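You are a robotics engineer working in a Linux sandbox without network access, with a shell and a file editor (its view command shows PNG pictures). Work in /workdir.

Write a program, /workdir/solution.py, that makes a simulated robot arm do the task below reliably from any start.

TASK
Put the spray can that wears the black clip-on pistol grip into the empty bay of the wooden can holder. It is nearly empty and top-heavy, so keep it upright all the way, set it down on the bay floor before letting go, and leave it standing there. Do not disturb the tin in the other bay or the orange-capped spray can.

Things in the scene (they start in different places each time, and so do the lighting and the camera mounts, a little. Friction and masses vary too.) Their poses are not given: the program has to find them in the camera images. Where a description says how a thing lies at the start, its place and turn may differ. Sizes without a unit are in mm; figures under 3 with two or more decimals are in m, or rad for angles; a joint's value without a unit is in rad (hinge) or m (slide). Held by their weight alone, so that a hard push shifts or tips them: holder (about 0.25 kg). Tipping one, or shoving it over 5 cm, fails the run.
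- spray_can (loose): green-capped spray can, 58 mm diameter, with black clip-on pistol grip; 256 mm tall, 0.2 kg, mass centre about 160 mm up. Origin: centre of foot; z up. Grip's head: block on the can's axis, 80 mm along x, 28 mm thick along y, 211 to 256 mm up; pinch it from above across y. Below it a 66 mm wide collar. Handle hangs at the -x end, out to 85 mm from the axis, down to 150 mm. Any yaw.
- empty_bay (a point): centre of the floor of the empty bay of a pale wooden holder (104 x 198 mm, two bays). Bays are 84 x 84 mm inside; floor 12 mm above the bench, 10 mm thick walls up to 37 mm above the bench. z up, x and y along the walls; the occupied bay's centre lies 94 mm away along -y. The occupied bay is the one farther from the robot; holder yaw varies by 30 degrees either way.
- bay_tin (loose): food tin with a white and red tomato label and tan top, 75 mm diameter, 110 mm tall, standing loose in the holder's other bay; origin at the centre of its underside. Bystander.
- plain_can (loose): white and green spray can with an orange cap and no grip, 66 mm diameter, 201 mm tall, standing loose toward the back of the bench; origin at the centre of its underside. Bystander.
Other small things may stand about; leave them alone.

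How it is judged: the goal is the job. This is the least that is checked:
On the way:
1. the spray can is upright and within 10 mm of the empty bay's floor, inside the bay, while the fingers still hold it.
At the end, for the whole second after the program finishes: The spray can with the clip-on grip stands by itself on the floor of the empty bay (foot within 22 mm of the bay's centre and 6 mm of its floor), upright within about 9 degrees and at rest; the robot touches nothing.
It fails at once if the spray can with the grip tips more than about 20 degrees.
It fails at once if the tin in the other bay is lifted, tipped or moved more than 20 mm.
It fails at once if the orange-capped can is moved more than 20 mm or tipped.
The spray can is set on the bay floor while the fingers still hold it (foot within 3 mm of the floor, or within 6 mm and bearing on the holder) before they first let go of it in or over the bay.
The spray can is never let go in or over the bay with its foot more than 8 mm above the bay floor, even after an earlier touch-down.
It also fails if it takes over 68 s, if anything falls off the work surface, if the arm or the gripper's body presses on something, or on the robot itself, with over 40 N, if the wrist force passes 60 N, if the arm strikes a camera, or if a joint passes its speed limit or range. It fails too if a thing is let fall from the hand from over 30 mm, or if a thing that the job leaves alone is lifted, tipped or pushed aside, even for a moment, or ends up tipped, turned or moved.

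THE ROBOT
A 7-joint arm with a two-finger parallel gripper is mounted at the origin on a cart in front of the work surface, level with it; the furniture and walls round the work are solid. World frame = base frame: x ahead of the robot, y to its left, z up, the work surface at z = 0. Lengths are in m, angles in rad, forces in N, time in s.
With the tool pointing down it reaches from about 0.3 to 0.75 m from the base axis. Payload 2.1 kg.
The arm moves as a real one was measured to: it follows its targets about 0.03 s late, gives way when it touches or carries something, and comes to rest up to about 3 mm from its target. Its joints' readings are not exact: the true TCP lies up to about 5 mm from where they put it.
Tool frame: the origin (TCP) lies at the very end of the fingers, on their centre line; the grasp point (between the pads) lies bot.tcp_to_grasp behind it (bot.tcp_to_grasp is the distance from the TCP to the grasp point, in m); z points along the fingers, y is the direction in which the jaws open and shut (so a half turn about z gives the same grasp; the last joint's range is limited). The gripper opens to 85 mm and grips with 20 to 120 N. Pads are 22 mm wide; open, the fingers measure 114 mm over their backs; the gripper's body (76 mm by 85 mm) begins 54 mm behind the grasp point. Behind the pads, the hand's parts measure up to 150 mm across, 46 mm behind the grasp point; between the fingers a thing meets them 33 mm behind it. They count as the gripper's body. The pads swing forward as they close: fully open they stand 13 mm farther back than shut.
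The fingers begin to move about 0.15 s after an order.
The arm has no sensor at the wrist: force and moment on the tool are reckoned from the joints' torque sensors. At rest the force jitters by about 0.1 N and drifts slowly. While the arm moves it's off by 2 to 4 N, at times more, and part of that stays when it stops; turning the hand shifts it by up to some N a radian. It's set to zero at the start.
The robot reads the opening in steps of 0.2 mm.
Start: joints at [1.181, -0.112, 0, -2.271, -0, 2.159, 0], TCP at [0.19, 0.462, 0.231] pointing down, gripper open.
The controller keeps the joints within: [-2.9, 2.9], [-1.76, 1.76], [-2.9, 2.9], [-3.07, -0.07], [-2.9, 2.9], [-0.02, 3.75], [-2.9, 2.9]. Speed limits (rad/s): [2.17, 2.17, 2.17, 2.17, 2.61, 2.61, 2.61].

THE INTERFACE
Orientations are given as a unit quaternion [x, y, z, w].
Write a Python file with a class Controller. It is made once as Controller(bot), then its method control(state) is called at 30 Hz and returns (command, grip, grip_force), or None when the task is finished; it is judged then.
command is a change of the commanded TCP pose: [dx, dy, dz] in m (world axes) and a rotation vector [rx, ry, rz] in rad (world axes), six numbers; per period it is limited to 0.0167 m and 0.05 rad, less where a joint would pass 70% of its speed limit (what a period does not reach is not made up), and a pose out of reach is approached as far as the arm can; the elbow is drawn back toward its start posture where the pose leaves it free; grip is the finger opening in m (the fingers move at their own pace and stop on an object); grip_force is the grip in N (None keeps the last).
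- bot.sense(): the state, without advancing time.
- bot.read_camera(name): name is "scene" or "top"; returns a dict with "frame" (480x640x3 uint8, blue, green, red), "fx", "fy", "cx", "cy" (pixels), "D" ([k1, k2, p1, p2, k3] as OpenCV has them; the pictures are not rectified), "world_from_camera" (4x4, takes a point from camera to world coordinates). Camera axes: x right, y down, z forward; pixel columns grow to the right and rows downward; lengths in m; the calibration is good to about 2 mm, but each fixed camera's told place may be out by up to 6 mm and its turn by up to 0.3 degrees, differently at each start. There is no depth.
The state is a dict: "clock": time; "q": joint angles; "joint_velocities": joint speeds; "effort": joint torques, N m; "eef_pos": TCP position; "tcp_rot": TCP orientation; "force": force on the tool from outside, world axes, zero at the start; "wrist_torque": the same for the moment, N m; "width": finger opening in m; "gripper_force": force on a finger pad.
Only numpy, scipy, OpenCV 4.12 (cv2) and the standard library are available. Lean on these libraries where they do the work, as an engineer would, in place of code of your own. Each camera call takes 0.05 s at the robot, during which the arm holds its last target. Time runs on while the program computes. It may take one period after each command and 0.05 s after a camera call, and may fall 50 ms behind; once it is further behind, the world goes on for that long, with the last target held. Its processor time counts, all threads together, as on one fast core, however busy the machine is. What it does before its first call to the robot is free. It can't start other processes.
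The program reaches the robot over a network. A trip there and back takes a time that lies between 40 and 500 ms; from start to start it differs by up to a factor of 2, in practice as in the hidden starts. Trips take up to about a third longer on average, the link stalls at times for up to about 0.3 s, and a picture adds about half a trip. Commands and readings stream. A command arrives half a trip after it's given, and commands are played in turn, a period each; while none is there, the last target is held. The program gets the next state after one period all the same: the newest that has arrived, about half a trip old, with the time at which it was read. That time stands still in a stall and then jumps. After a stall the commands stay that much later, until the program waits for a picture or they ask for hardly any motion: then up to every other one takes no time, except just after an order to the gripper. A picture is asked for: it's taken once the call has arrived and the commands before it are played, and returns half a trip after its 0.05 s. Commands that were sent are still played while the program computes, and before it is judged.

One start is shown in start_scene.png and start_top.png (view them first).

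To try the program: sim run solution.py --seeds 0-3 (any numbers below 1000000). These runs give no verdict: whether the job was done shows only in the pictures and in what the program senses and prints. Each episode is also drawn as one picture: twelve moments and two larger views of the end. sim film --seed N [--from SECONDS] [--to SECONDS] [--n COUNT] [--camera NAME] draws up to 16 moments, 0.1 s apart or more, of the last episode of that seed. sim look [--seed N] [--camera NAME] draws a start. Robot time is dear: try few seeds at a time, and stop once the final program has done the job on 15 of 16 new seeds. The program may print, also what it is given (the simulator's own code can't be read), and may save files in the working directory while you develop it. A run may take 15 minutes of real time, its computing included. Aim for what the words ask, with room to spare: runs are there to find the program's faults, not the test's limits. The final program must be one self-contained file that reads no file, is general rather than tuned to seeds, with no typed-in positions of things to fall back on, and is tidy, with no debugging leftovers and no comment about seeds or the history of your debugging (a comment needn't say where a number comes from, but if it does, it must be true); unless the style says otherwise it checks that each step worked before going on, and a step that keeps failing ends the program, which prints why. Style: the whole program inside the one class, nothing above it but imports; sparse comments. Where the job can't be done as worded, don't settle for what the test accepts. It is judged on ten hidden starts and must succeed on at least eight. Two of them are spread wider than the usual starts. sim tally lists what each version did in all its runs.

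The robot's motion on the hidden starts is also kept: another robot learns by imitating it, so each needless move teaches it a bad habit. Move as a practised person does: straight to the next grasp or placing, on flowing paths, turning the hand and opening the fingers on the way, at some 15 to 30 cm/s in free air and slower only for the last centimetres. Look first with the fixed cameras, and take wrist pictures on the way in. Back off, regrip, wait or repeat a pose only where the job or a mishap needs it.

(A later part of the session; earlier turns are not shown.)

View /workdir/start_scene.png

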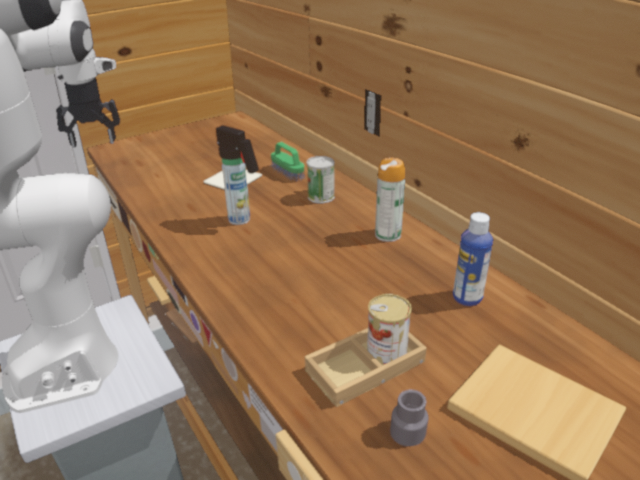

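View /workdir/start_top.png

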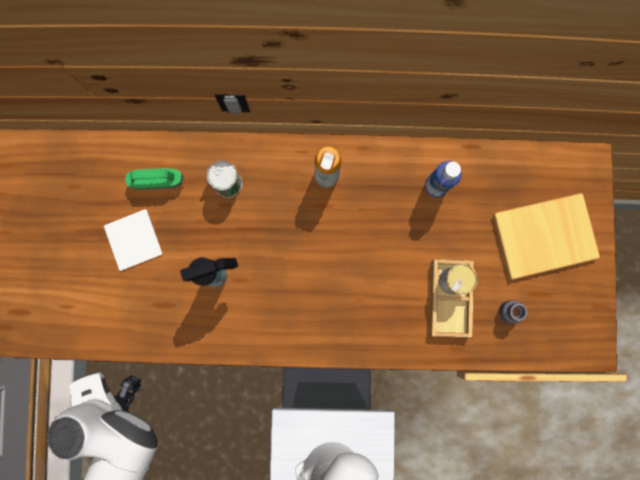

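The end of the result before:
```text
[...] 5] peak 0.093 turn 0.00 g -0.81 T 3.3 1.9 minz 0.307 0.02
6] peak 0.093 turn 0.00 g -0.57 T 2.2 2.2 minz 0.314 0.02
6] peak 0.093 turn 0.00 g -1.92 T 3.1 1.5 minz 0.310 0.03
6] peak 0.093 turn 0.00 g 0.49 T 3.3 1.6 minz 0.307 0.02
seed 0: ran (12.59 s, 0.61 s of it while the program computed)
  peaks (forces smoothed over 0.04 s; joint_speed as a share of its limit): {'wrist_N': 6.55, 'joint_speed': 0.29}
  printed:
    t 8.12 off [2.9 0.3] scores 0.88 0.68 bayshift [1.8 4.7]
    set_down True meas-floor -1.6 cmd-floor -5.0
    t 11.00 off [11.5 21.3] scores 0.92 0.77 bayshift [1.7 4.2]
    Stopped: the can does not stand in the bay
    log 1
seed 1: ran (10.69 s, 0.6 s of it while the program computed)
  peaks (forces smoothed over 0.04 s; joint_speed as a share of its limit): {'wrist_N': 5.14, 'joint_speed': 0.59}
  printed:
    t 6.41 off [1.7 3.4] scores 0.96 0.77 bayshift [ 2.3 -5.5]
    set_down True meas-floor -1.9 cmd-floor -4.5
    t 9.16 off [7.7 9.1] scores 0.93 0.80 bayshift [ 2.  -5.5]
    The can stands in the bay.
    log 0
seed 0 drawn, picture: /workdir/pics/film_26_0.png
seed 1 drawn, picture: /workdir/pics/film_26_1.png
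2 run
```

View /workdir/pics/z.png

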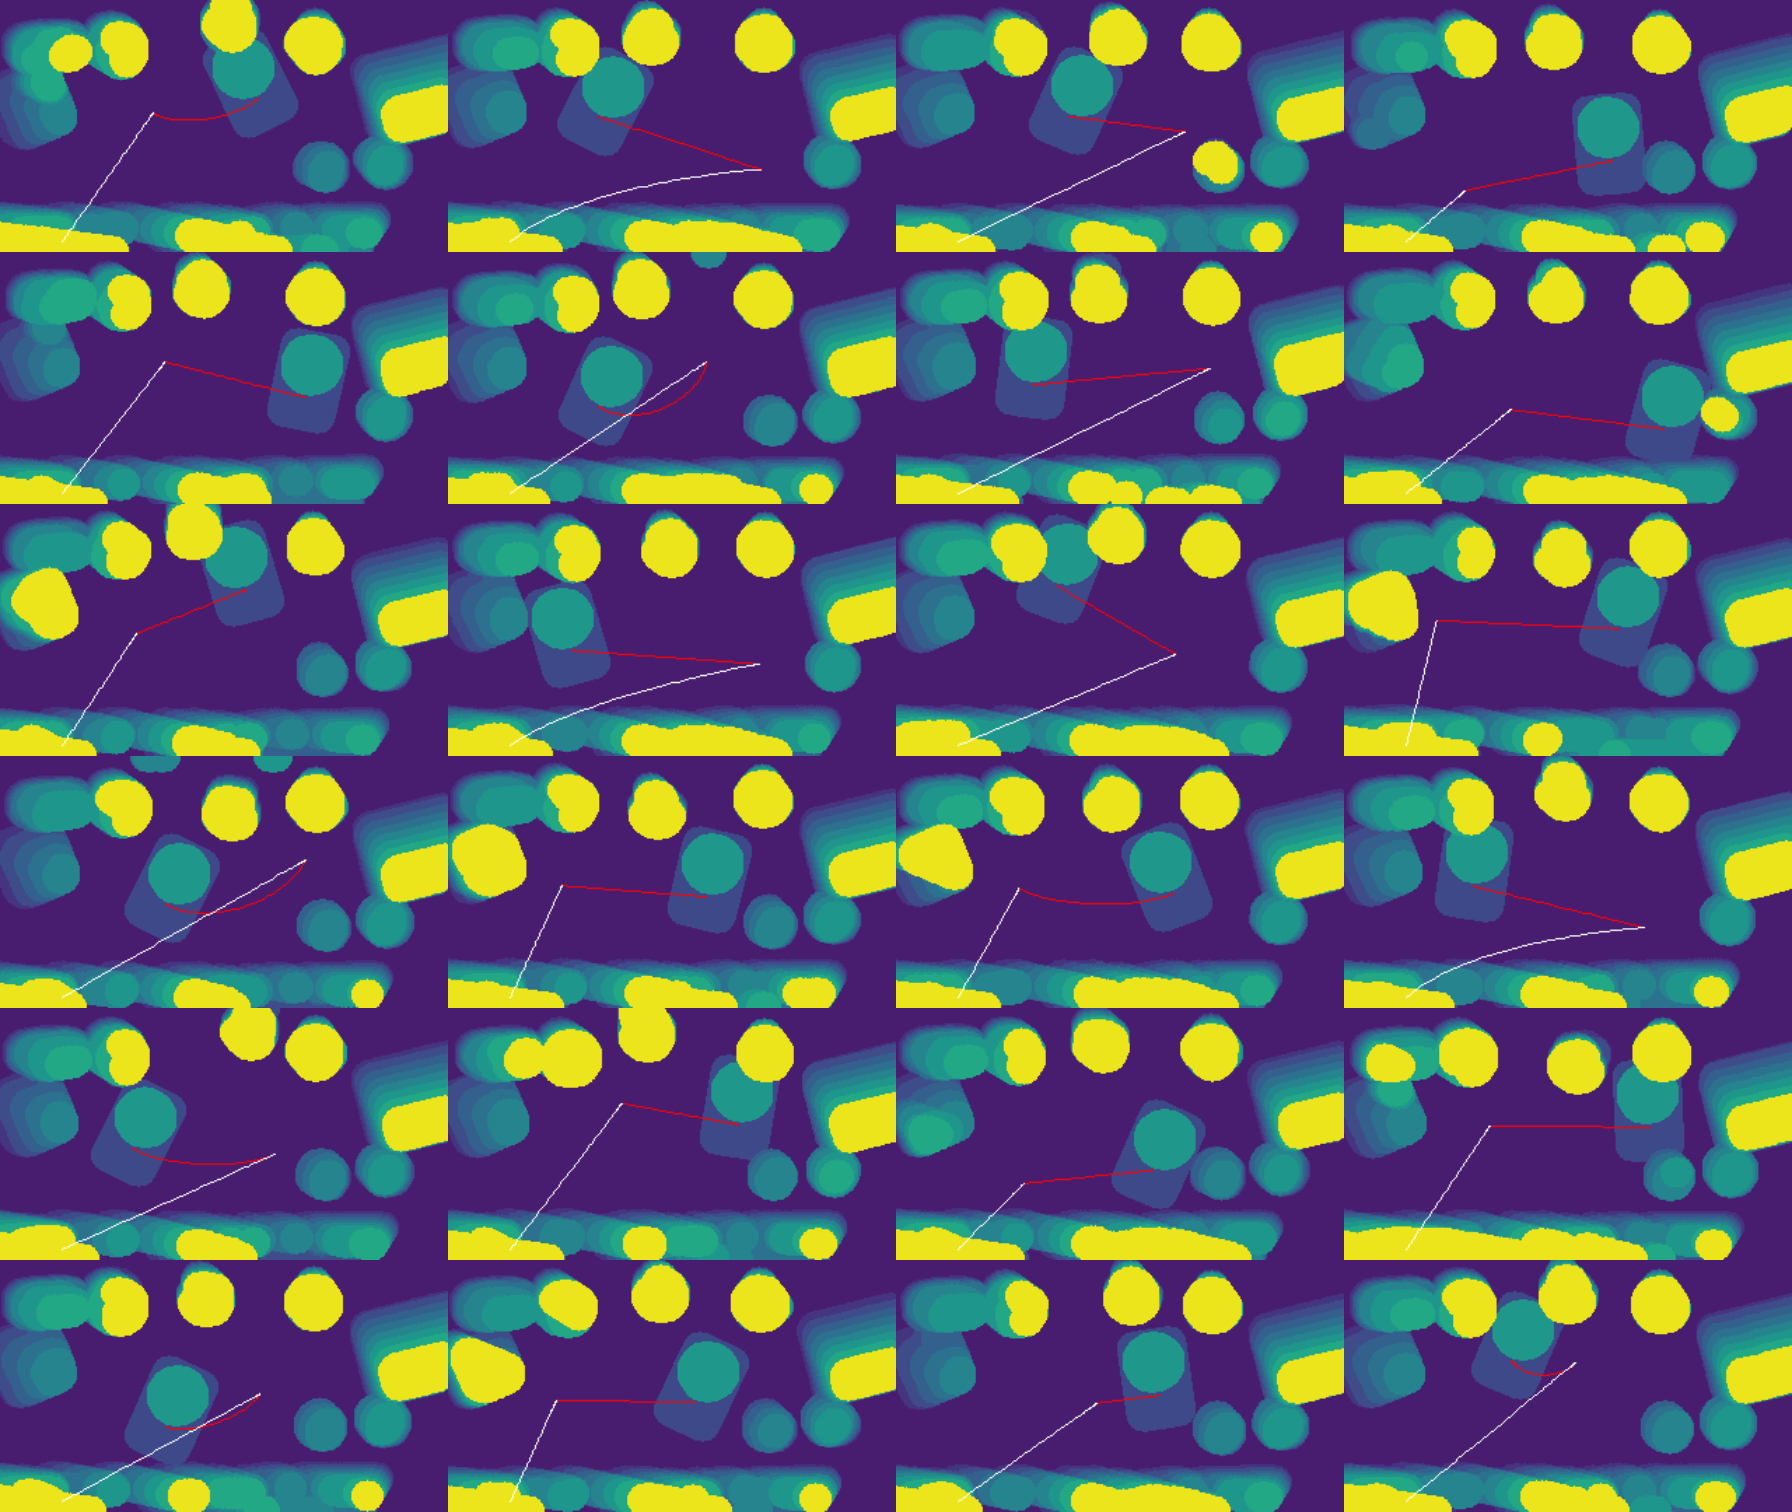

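```bash
cd /workdir; cat > lg.py <<'E'
import pickle,sys,numpy as np,cv2
np.set_printoptions(precision=1,suppress=True,linewidth=200)
L,sh,ev=pickle.load(open(f'logs/l{int(sys.argv[1]):03d}.pkl','rb'))
for i,r in enumerate(L):
    if i%3==0 or -25<i-ev[0]<25: print(i,'%.2f'%r[0],1e3*r[1:4],1e3*(r[4:7]-r[1:4]),r[7:10],'w %.1f f %.1f g %.0f rot %.3f'%(1e3*r[10],r[11],1e3*r[12],r[-1]))
E
cat > shots.py <<'E'
import pickle,sys,numpy as np,cv2
T=[]
for k in range(int(sys.argv[1]),int(sys.argv[2])+1):
  for im,a,b in pickle.load(open(f'logs/l{k:03d}.pkl','rb'))[1]:
    px=np.vstack([a,b]);S=480 if len(sys.argv)<4 else 320;m=(px.max(0)+px.min(0))/2;r=(px.max(0)-px.min(0)).max()/2+15
    k=S/2/r;M=np.array([[k,0,S/2-k*m[0]],[0,k,S/2-k*m[1]]]);t=cv2.warpAffine(im,M,(S,S),flags=cv2.INTER_CUBIC)
    for p in px@M[:,:2].T+M[:,2]: cv2.circle(t,(int(p[0]*16),int(p[1]*16)),12,(255,0,255),-1,shift=4)
    T.append(t)
n=1920//S
while len(T)%n: T.append(0*T[0])
cv2.imwrite('pics/z.png',np.vstack([np.hstack(T[i:i+n]) for i in range(0,len(T),n)]))
E
python3 lg.py 1; python3 shots.py 0 1
```

View /workdir/pics/z.png

View /workdir/pics/film_26_0.png

```text
0 0.00 [189.8 461.3 230.9] [-0.2  0.3 -0.1] [0. 0. 0.] w 85.3 f 0.0 g 66 rot 0.000
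3 1.08 [193.2 457.2 233.1] [-3.6  4.4 -2.4] [ 0.  -0.2 -0. ] w 85.3 f 0.0 g 66 rot 0.000
6 1.18 [200.5 448.  237.9] [-10.7  13.5  -7.1] [-0.6  0.3 -0.4] w 85.3 f 0.0 g 66 rot 0.000
9 1.28 [211.2 433.3 244.9] [-17.7  25.6 -12.1] [-1.6  1.6  0. ] w 81.0 f 0.0 g 66 rot 0.002
12 1.38 [224.7 413.  253.7] [-21.6  34.8 -15.3] [-1.1  2.7 -2.6] w 67.5 f 0.0 g 66 rot 0.002
15 1.48 [238.1 390.3 262.4] [-22.3  40.5 -15.1] [-0.8  0.9 -1.2] w 65.9 f 0.0 g 66 rot 0.007
18 1.58 [250.7 366.8 270.3] [-22.1  43.9 -14.2] [-0.7  2.  -0.7] w 65.9 f 0.0 g 66 rot 0.040
21 1.68 [262.4 342.7 277.7] [-20.2  44.5 -13. ] [-1.2  1.5 -0.7] w 65.9 f 0.0 g 66 rot 0.078
24 1.77 [273.3 318.1 284.5] [-19.2  46.7 -12.3] [ 0.3  1.  -1.2] w 65.9 f 0.0 g 66 rot 0.118
27 1.88 [283.5 293.  290.8] [-17.2  45.6 -10.7] [ 0.   1.2 -1.4] w 65.9 f 0.0 g 66 rot 0.147
30 1.98 [293.1 267.6 296.7] [-16.1  46.4 -10.1] [ 1.3  1.5 -1.2] w 65.9 f 0.0 g 66 rot 0.173
33 2.08 [302.1 241.9 302. ] [-14.9  46.8  -9.2] [ 0.4  0.5 -1. ] w 65.9 f 0.0 g 66 rot 0.195
36 2.18 [310.2 216.9 306.8] [-13.6  46.1  -8.2] [ 1.7  0.4 -0.3] w 65.9 f 0.0 g 66 rot 0.207
39 2.28 [317.5 192.9 311. ] [-12.2  44.2  -7.2] [ 1.9  1.3 -0.5] w 65.9 f 0.0 g 66 rot 0.209
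42 2.38 [324.1 169.7 314.8] [-10.9  42.4  -6.3] [ 2.1 -0.5 -1.5] w 65.9 f 0.0 g 66 rot 0.209
45 2.48 [330.3 146.6 318.3] [-10.2  41.8  -5.7] [ 3.5 -2.1 -1.9] w 65.9 f 0.0 g 66 rot 0.209
48 2.59 [336.2 123.6 321.4] [-9.1 40.  -5.1] [ 3.8 -1.5 -1. ] w 65.9 f 0.0 g 66 rot 0.199
51 2.68 [341.8 100.3 324.4] [-9.  42.2 -5. ] [ 3.5 -3.1 -1.2] w 65.9 f 0.0 g 66 rot 0.209
54 2.79 [347.3  76.4 327.1] [-8.3 41.1 -4.5] [ 4.  -3.2  0. ] w 65.9 f 0.0 g 66 rot 0.199
57 2.88 [352.6  51.4 329.7] [-8.9 44.6 -5.1] [ 4.9 -3.8 -0.7] w 65.9 f 0.0 g 66 rot 0.210
60 2.98 [358.   24.9 332.1] [-9.4 49.  -5.4] [ 4.5 -3.5 -1.2] w 65.9 f 0.0 g 66 rot 0.220
63 3.08 [363.1  -2.3 334.3] [-9.  49.  -4.4] [ 5.  -5.1 -1. ] w 65.9 f 0.0 g 66 rot 0.202
66 3.18 [368.  -29.6 336. ] [-9.3 49.4 -3.3] [ 3.8 -6.8 -0.2] w 65.9 f 0.0 g 66 rot 0.182
69 3.28 [372.5 -57.  337.3] [-8.9 49.2 -2.7] [ 3.5 -6.5 -0.2] w 65.9 f 0.0 g 66 rot 0.158
72 3.38 [376.7 -84.5 338.2] [-8.4 49.4 -2.2] [ 4.3 -7.3 -0.1] w 65.9 f 0.0 g 66 rot 0.129
75 3.48 [ 380.6 -112.   338.4] [-8.4 49.9 -1.1] [ 2.7 -7.  -0. ] w 65.9 f 0.0 g 66 rot 0.096
78 3.59 [ 384.2 -139.5  337.9] [-7.7 47.8  0.5] [ 3.5 -7.7 -1. ] w 65.9 f 0.0 g 66 rot 0.052
81 3.68 [ 387.6 -167.1  336.3] [-7.5 50.4  2. ] [ 2.8 -7.8 -0.6] w 65.9 f 0.0 g 66 rot 0.017
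84 3.78 [ 390.5 -194.5  333. ] [-6.8 50.6  4.4] [ 3.  -8.9 -0.1] w 65.9 f 0.0 g 66 rot 0.004
87 3.89 [ 393.1 -221.1  326.5] [-5.8 47.4  8.9] [ 3.3 -8.5 -0.1] w 65.9 f 0.0 g 66 rot 0.004
90 3.98 [ 394.7 -240.7  315.9] [-5.2 41.3 16.2] [ 2.6 -8.   0.5] w 65.9 f 0.0 g 66 rot 0.004
93 4.08 [ 395.4 -250.9  301.4] [-3.9 24.9 23.7] [ 3.3 -9.6  0.3] w 65.9 f 0.0 g 66 rot 0.005
96 4.18 [ 395.6 -254.5  279.7] [-2.4  9.6 33.8] [  2.7 -10.2  -0.5] w 65.9 f 0.0 g 66 rot 0.004
99 4.29 [ 395.6 -254.6  259.2] [-0.9  1.5 37.9] [  3.6 -10.2   0.8] w 65.9 f 0.0 g 66 rot 0.005
102 4.38 [ 395.6 -254.6  244.6] [-0.8  0.7 32.7] [  1.9 -10.1  -0.3] w 65.9 f 0.0 g 66 rot 0.005
105 4.48 [ 395.6 -254.6  234.3] [-1.3  1.6 19.6] [ 2.7 -8.6 -0.7] w 65.9 f 0.0 g 66 rot 0.006
108 4.59 [ 395.6 -254.6  227. ] [-0.5  1.5 11.9] [ 2.7 -9.4 -0.9] w 65.9 f 0.0 g 66 rot 0.005
111 4.68 [ 395.6 -254.6  222.1] [-0.4  1.2 10.6] [ 2.2 -9.3 -0.2] w 65.9 f 0.0 g 66 rot 0.003
114 4.78 [ 395.6 -254.6  221. ] [-0.8  1.3  5.7] [ 2.3 -9.6 -0.3] w 65.9 f 0.0 g 64 rot 0.003
117 4.88 [ 395.6 -254.6  221. ] [-0.7  1.3  0.6] [ 2.6 -9.4 -1.1] w 65.9 f 0.0 g 56 rot 0.003
120 4.98 [ 395.6 -254.6  221. ] [-0.3  1.3 -0.7] [ 2.2 -9.  -1.1] w 65.9 f 0.0 g 48 rot 0.003
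123 5.08 [ 395.6 -254.6  221. ] [-0.2  1.1 -0.1] [ 2.5 -9.2 -0.9] w 63.8 f 0.0 g 41 rot 0.003
126 5.17 [ 395.6 -254.6  221. ] [-0.2  1.   0.2] [ 2.2 -9.6 -0.7] w 56.6 f 0.0 g 33 rot 0.003
129 5.28 [ 395.6 -254.6  221. ] [-0.1  1.1  0.6] [ 2.3 -9.6 -0.8] w 48.9 f 0.0 g 26 rot 0.003
132 5.38 [ 395.6 -254.6  221. ] [-0.1  1.1  0.8] [ 2.3 -9.3 -0.7] w 41.4 f 0.0 g 18 rot 0.004
135 5.48 [ 395.6 -254.6  221. ] [-0.1  1.1  0.8] [ 2.4 -9.4 -0.9] w 33.9 f 0.0 g 18 rot 0.003
138 5.58 [ 395.6 -254.6  221.4] [-0.2  0.9  0.5] [  2.  -10.1  -1.5] w 27.3 f 49.9 g 18 rot 0.004
141 5.68 [ 395.7 -254.4  227.1] [-0.4  0.7 -5.3] [ 2.  -9.7 -0.8] w 27.3 f 49.9 g 18 rot 0.003
144 5.78 [ 396.3 -252.6  239.5] [ -0.9  -1.  -17.6] [ 2.2 -9.5 -3.2] w 27.3 f 49.8 g 18 rot 0.004
147 5.89 [ 398.7 -245.2  257. ] [ -2.7  -8.2 -31.9] [  3.2 -10.   -5.9] w 27.3 f 49.7 g 18 rot 0.004
150 5.97 [ 403.9 -229.1  273.4] [ -6.8 -23.5 -38.7] [  3. -11.  -5.] w 27.3 f 49.7 g 18 rot 0.005
153 6.08 [ 411.5 -205.7  285.7] [-11.6 -38.5 -26.6] [  2.3 -10.4  -4.1] w 27.3 f 49.7 g 18 rot 0.007
156 6.18 [ 419.6 -180.4  293.7] [-14.8 -45.5 -15.9] [  2.6 -11.8  -1.5] w 27.3 f 49.7 g 18 rot 0.006
159 6.28 [ 428.  -154.6  299.2] [-14.7 -44.7 -11. ] [ 2.8 -9.5 -2.4] w 27.3 f 49.7 g 18 rot 0.006
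162 6.39 [ 436.4 -128.6  303.3] [-13.3 -41.7  -9.3] [  3.5 -10.2  -2.8] w 27.3 f 49.7 g 18 rot 0.007
165 6.48 [ 444.8 -102.4  306.4] [-14.3 -45.2  -8.2] [  2.8 -10.2  -2.1] w 27.3 f 49.7 g 18 rot 0.006
168 6.59 [453.3 -76.1 308.7] [-14.  -43.6  -6. ] [  2.9 -10.1  -2.2] w 27.3 f 49.7 g 18 rot 0.006
171 6.67 [461.8 -49.8 310.5] [-16.  -47.4  -4.9] [ 2.1 -8.8 -2.6] w 27.3 f 49.7 g 18 rot 0.007
174 6.78 [470.3 -23.5 311.9] [-16.  -44.9  -3.7] [  1.3 -10.3  -2.4] w 27.3 f 49.7 g 18 rot 0.007
177 6.88 [478.8   2.9 312.8] [-15.9 -45.4  -3.4] [ 3.5 -9.2 -2.3] w 27.3 f 49.7 g 18 rot 0.007
180 6.98 [487.4  29.2 313.4] [-15.6 -45.6  -3. ] [ 2.  -9.8 -3.4] w 27.3 f 49.7 g 18 rot 0.007
183 7.08 [495.9  55.6 313.6] [-16.4 -47.7  -2.4] [ 2.7 -9.4 -2.1] w 27.3 f 49.7 g 18 rot 0.007
186 7.18 [504.4  82.  313.3] [-15.9 -45.5  -1.5] [ 3.5 -9.3 -2.7] w 27.3 f 49.7 g 18 rot 0.007
189 7.28 [512.9 108.3 312.5] [-16.  -45.4  -0.7] [  3.5 -10.4  -2.6] w 27.3 f 49.7 g 18 rot 0.007
192 7.38 [521.4 134.6 311. ] [-16.1 -44.7   0.3] [  3.5 -10.3  -2.7] w 27.3 f 49.7 g 18 rot 0.007
195 7.49 [529.7 160.5 308.3] [-15.4 -41.8   2. ] [ 3.2 -9.1 -1.9] w 27.3 f 49.7 g 18 rot 0.007
198 7.58 [536.4 180.9 304.5] [-14.3 -38.3   4.2] [ 3.7 -9.7 -3.2] w 27.3 f 49.7 g 18 rot 0.007
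201 7.68 [540.9 195.1 299.8] [-10.7 -26.9   5.9] [ 3.2 -8.6 -2.3] w 27.3 f 49.7 g 18 rot 0.007
204 7.78 [543.8 204.1 294.2] [ -7.1 -15.6   7. ] [ 3.8 -6.8 -3. ] w 27.3 f 49.7 g 18 rot 0.006
207 7.88 [545.3 208.7 288.2] [-4.9 -9.2  8.5] [ 3.8 -8.9 -1.8] w 27.3 f 49.7 g 18 rot 0.004
210 7.98 [545.8 210.1 283. ] [-2.6 -2.9  8.6] [ 3.1 -9.6 -1.7] w 27.3 f 49.7 g 18 rot 0.004
213 8.08 [545.8 210.2 281. ] [-1.2  0.8  4.9] [ 3.7 -8.2 -2.1] w 27.3 f 49.7 g 18 rot 0.004
216 8.40 [545.1 210.1 279.8] [ 0.6  1.1 -0.3] [ 2.2 -9.5 -1.5] w 27.3 f 49.7 g 18 rot 0.002
219 8.50 [543.3 210.  273.3] [2.4 1.4 6.3] [ 2.4 -9.5 -1.6] w 27.3 f 49.7 g 18 rot 0.002
222 8.60 [543.  209.9 265.7] [ 2.3  1.1 13. ] [  3.2 -10.   -0.7] w 27.3 f 49.7 g 18 rot 0.003
225 8.70 [543.  209.9 258. ] [ 0.3  0.8 14.3] [ 2.5 -9.2 -1. ] w 27.3 f 49.7 g 18 rot 0.005
228 8.80 [543.  209.9 250.5] [-1.   0.6 12.7] [ 3.  -9.2 -2.6] w 27.3 f 49.7 g 18 rot 0.005
231 8.90 [543.  209.9 244.4] [-0.7  0.5 10.9] [ 2.8 -9.3 -2.4] w 27.3 f 49.7 g 18 rot 0.004
232 8.93 [543.  209.9 242.8] [-0.5  0.5 10.1] [ 2.6 -9.5 -2. ] w 27.3 f 49.7 g 18 rot 0.004
233 8.96 [543.  209.9 241.4] [-0.5  0.5  9.7] [  2.2 -10.2  -1.9] w 27.3 f 49.7 g 18 rot 0.004
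234 9.00 [543.  209.9 240.6] [-0.4  0.6  7.6] [  2.3 -10.2  -1.6] w 27.3 f 49.7 g 18 rot 0.004
235 9.03 [543.  209.9 240.1] [-0.4  0.6  5.9] [  2.1 -10.7  -2.4] w 27.3 f 49.7 g 18 rot 0.004
236 9.07 [543.  209.9 239.6] [-0.5  0.7  4.3] [  1.7 -10.8  -2.4] w 27.3 f 49.7 g 18 rot 0.004
237 9.09 [543.  209.9 239.1] [-0.5  0.7  3.4] [  1.8 -10.2  -2.6] w 27.3 f 49.7 g 18 rot 0.004
238 9.13 [543.  209.9 238.6] [-0.5  0.8  1.9] [ 2.  -9.8 -2.8] w 27.3 f 49.7 g 18 rot 0.004
239 9.17 [543.  209.9 238.1] [-0.5  0.8  1.2] [ 2.5 -9.6 -2.8] w 27.3 f 49.7 g 18 rot 0.004
240 9.20 [543.  209.9 237.6] [-0.5  0.8  0.9] [ 2.5 -9.9 -2.3] w 27.3 f 49.7 g 18 rot 0.003
241 9.23 [543.  209.9 237.1] [-0.4  0.8  1.1] [ 2.3 -9.8 -2.1] w 27.3 f 49.7 g 18 rot 0.003
242 9.27 [543.  209.9 236.6] [-0.4  0.7  1.4] [ 2.3 -9.8 -1.4] w 27.3 f 49.7 g 18 rot 0.003
243 9.30 [543.  209.9 236.1] [-0.3  0.6  1.9] [ 2.5 -9.8 -1.3] w 27.3 f 49.7 g 18 rot 0.003
244 9.32 [543.  209.9 235.6] [-0.3  0.6  2.4] [ 2.6 -9.7 -1.2] w 27.3 f 49.7 g 18 rot 0.003
245 9.37 [543.  209.9 235.1] [-0.3  0.6  2.6] [ 2.9 -9.5 -1.4] w 27.3 f 49.7 g 18 rot 0.003
246 9.40 [543.  209.9 234.6] [-0.4  0.5  2.8] [ 2.5 -9.7 -1.5] w 27.3 f 49.7 g 18 rot 0.003
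247 9.44 [543.  209.9 234.1] [-0.5  0.4  2.6] [ 2.  -9.6 -1.6] w 27.3 f 49.7 g 18 rot 0.003
248 9.45 [543.  209.9 233.6] [-0.5  0.4  2.9] [ 2.2 -9.8 -1.7] w 27.3 f 49.7 g 18 rot 0.003
249 9.45 [543.  209.9 233.1] [-0.5  0.4  3.4] [ 2.2 -9.8 -1.7] w 27.3 f 49.7 g 18 rot 0.003
250 9.53 [543.  209.9 232.6] [-0.5  0.4  2.2] [  3.1 -10.1  -2.3] w 27.3 f 49.7 g 18 rot 0.003
251 9.56 [543.  209.9 232.1] [-0.5  0.4  2.3] [  2.7 -10.1  -2.5] w 27.3 f 49.7 g 18 rot 0.003
252 9.60 [543.  209.9 231.6] [-0.3  0.4  2.5] [  2.3 -10.   -1.6] w 27.3 f 49.6 g 18 rot 0.003
253 9.63 [543.  209.9 231.1] [-0.1  0.5  3. ] [ 2.6 -9.9 -1.8] w 27.3 f 49.6 g 18 rot 0.003
254 9.67 [543.  209.9 230.6] [-0.1  0.4  3.4] [  1.9 -10.5  -0.1] w 27.3 f 49.7 g 18 rot 0.003
255 9.69 [543.  209.9 230.6] [-0.1  0.4  3.4] [  1.9 -10.5   1.6] w 27.3 f 50.1 g 66 rot 0.003
256 9.73 [543.  209.9 230.6] [-0.1  0.4  3.4] [  1.8 -10.6   1.8] w 27.3 f 50.1 g 66 rot 0.003
257 9.77 [543.  209.9 230.6] [-0.1  0.4  3.3] [  1.5 -10.6   3. ] w 27.3 f 50.2 g 66 rot 0.003
258 9.81 [543.  209.9 230.6] [-0.1  0.5  3.3] [  1.4 -10.8   4.3] w 27.3 f 50.4 g 66 rot 0.004
259 9.83 [543.  209.9 230.6] [-0.1  0.5  3.3] [  1.3 -10.8   5. ] w 27.3 f 50.5 g 66 rot 0.004
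260 9.88 [543.  209.9 230.6] [-0.   0.5  3.3] [  1.  -10.8   6. ] w 27.3 f 50.6 g 66 rot 0.004
261 9.90 [543.  209.9 230.6] [-0.   0.5  3.3] [  0.9 -10.9   6.5] w 27.3 f 50.7 g 66 rot 0.004
262 9.93 [543.  209.9 230.6] [-0.   0.5  3.2] [  0.8 -11.    6.8] w 27.3 f 50.7 g 66 rot 0.004
263 9.97 [543.  209.9 230.6] [-0.   0.5  3.3] [  0.8 -11.1   6.7] w 27.3 f 50.7 g 66 rot 0.003
264 10.00 [543.  209.9 230.6] [-0.   0.5  3.2] [  1.9 -10.7   0.1] w 27.9 f 18.0 g 66 rot 0.003
265 10.03 [543.  209.9 230.6] [-0.1  0.4  2.9] [  1.9 -10.3   0.5] w 30.9 f 0.0 g 66 rot 0.004
266 10.07 [543.  209.9 230.6] [-0.1  0.3  1.7] [  2.6 -10.1   0.4] w 37.0 f 0.0 g 66 rot 0.004
267 10.10 [543.  209.9 230.6] [-0.1  0.2  0.8] [ 2.8 -9.4  0.7] w 42.0 f 0.0 g 66 rot 0.004
268 10.13 [543.  209.9 230.6] [0.  0.2 0.1] [ 3.4 -9.1  0.3] w 46.9 f 0.0 g 66 rot 0.004
269 10.17 [543.  209.9 231. ] [ 0.1  0.1 -0.6] [ 3.4 -9.2  0.1] w 51.9 f 0.0 g 66 rot 0.004
270 10.20 [543.  209.9 232.1] [ 0.2  0.1 -1.8] [ 3.1 -9.5  0.5] w 56.8 f 0.0 g 66 rot 0.004
271 10.23 [543.  209.9 234. ] [ 0.2  0.2 -3.6] [ 3.4 -9.5  0.7] w 61.6 f 0.0 g 66 rot 0.004
272 10.27 [543.  209.9 236.6] [ 0.2  0.2 -6.2] [ 3.4 -9.6  0.6] w 65.3 f 0.0 g 66 rot 0.004
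273 10.30 [543.  209.9 240. ] [ 0.2  0.3 -9.6] [ 3.4 -9.6  0.6] w 65.9 f 0.0 g 66 rot 0.004
274 10.33 [543.  209.9 244.2] [  0.2   0.3 -13.8] [ 3.4 -9.5  0.6] w 65.9 f 0.0 g 66 rot 0.004
275 10.37 [543.  209.9 249.1] [  0.2   0.4 -18.6] [ 3.1 -9.6  0.2] w 65.9 f 0.0 g 66 rot 0.004
276 10.40 [543.  209.9 254.7] [  0.5   0.4 -23.9] [ 3.3 -9.2 -0.6] w 65.9 f 0.0 g 66 rot 0.004
277 10.43 [543.  209.9 261. ] [  1.    0.6 -29.2] [ 3.4 -9.4 -1.6] w 65.9 f 0.0 g 66 rot 0.005
278 10.47 [543.  209.9 267.1] [  1.5   0.8 -33.5] [ 3.9 -8.6 -2.3] w 65.9 f 0.0 g 66 rot 0.006
279 10.50 [543.  209.9 272.5] [  1.8   0.8 -36.2] [ 3.1 -8.6 -2.5] w 65.9 f 0.0 g 66 rot 0.007
282 10.60 [543.  209.9 285.5] [  1.8   0.8 -34.4] [ 3.3 -9.4 -2.1] w 65.9 f 0.0 g 66 rot 0.008
285 10.68 [543.  209.9 294.7] [  1.5   0.7 -25.8] [ 3.9 -9.4 -0.5] w 65.9 f 0.0 g 66 rot 0.009
288 10.79 [543.  209.9 301.2] [  0.5   0.5 -13.7] [ 2.3 -9.4  1.2] w 65.9 f 0.0 g 66 rot 0.008
291 10.90 [543.  209.9 305.3] [ 0.5  0.5 -9.9] [ 2.8 -8.7 -0.5] w 65.9 f 0.0 g 66 rot 0.006
294 11.00 [543.  209.9 305.6] [ 1.2  0.6 -5.6] [ 3.3 -8.8 -2.2] w 65.9 f 0.0 g 66 rot 0.006
```

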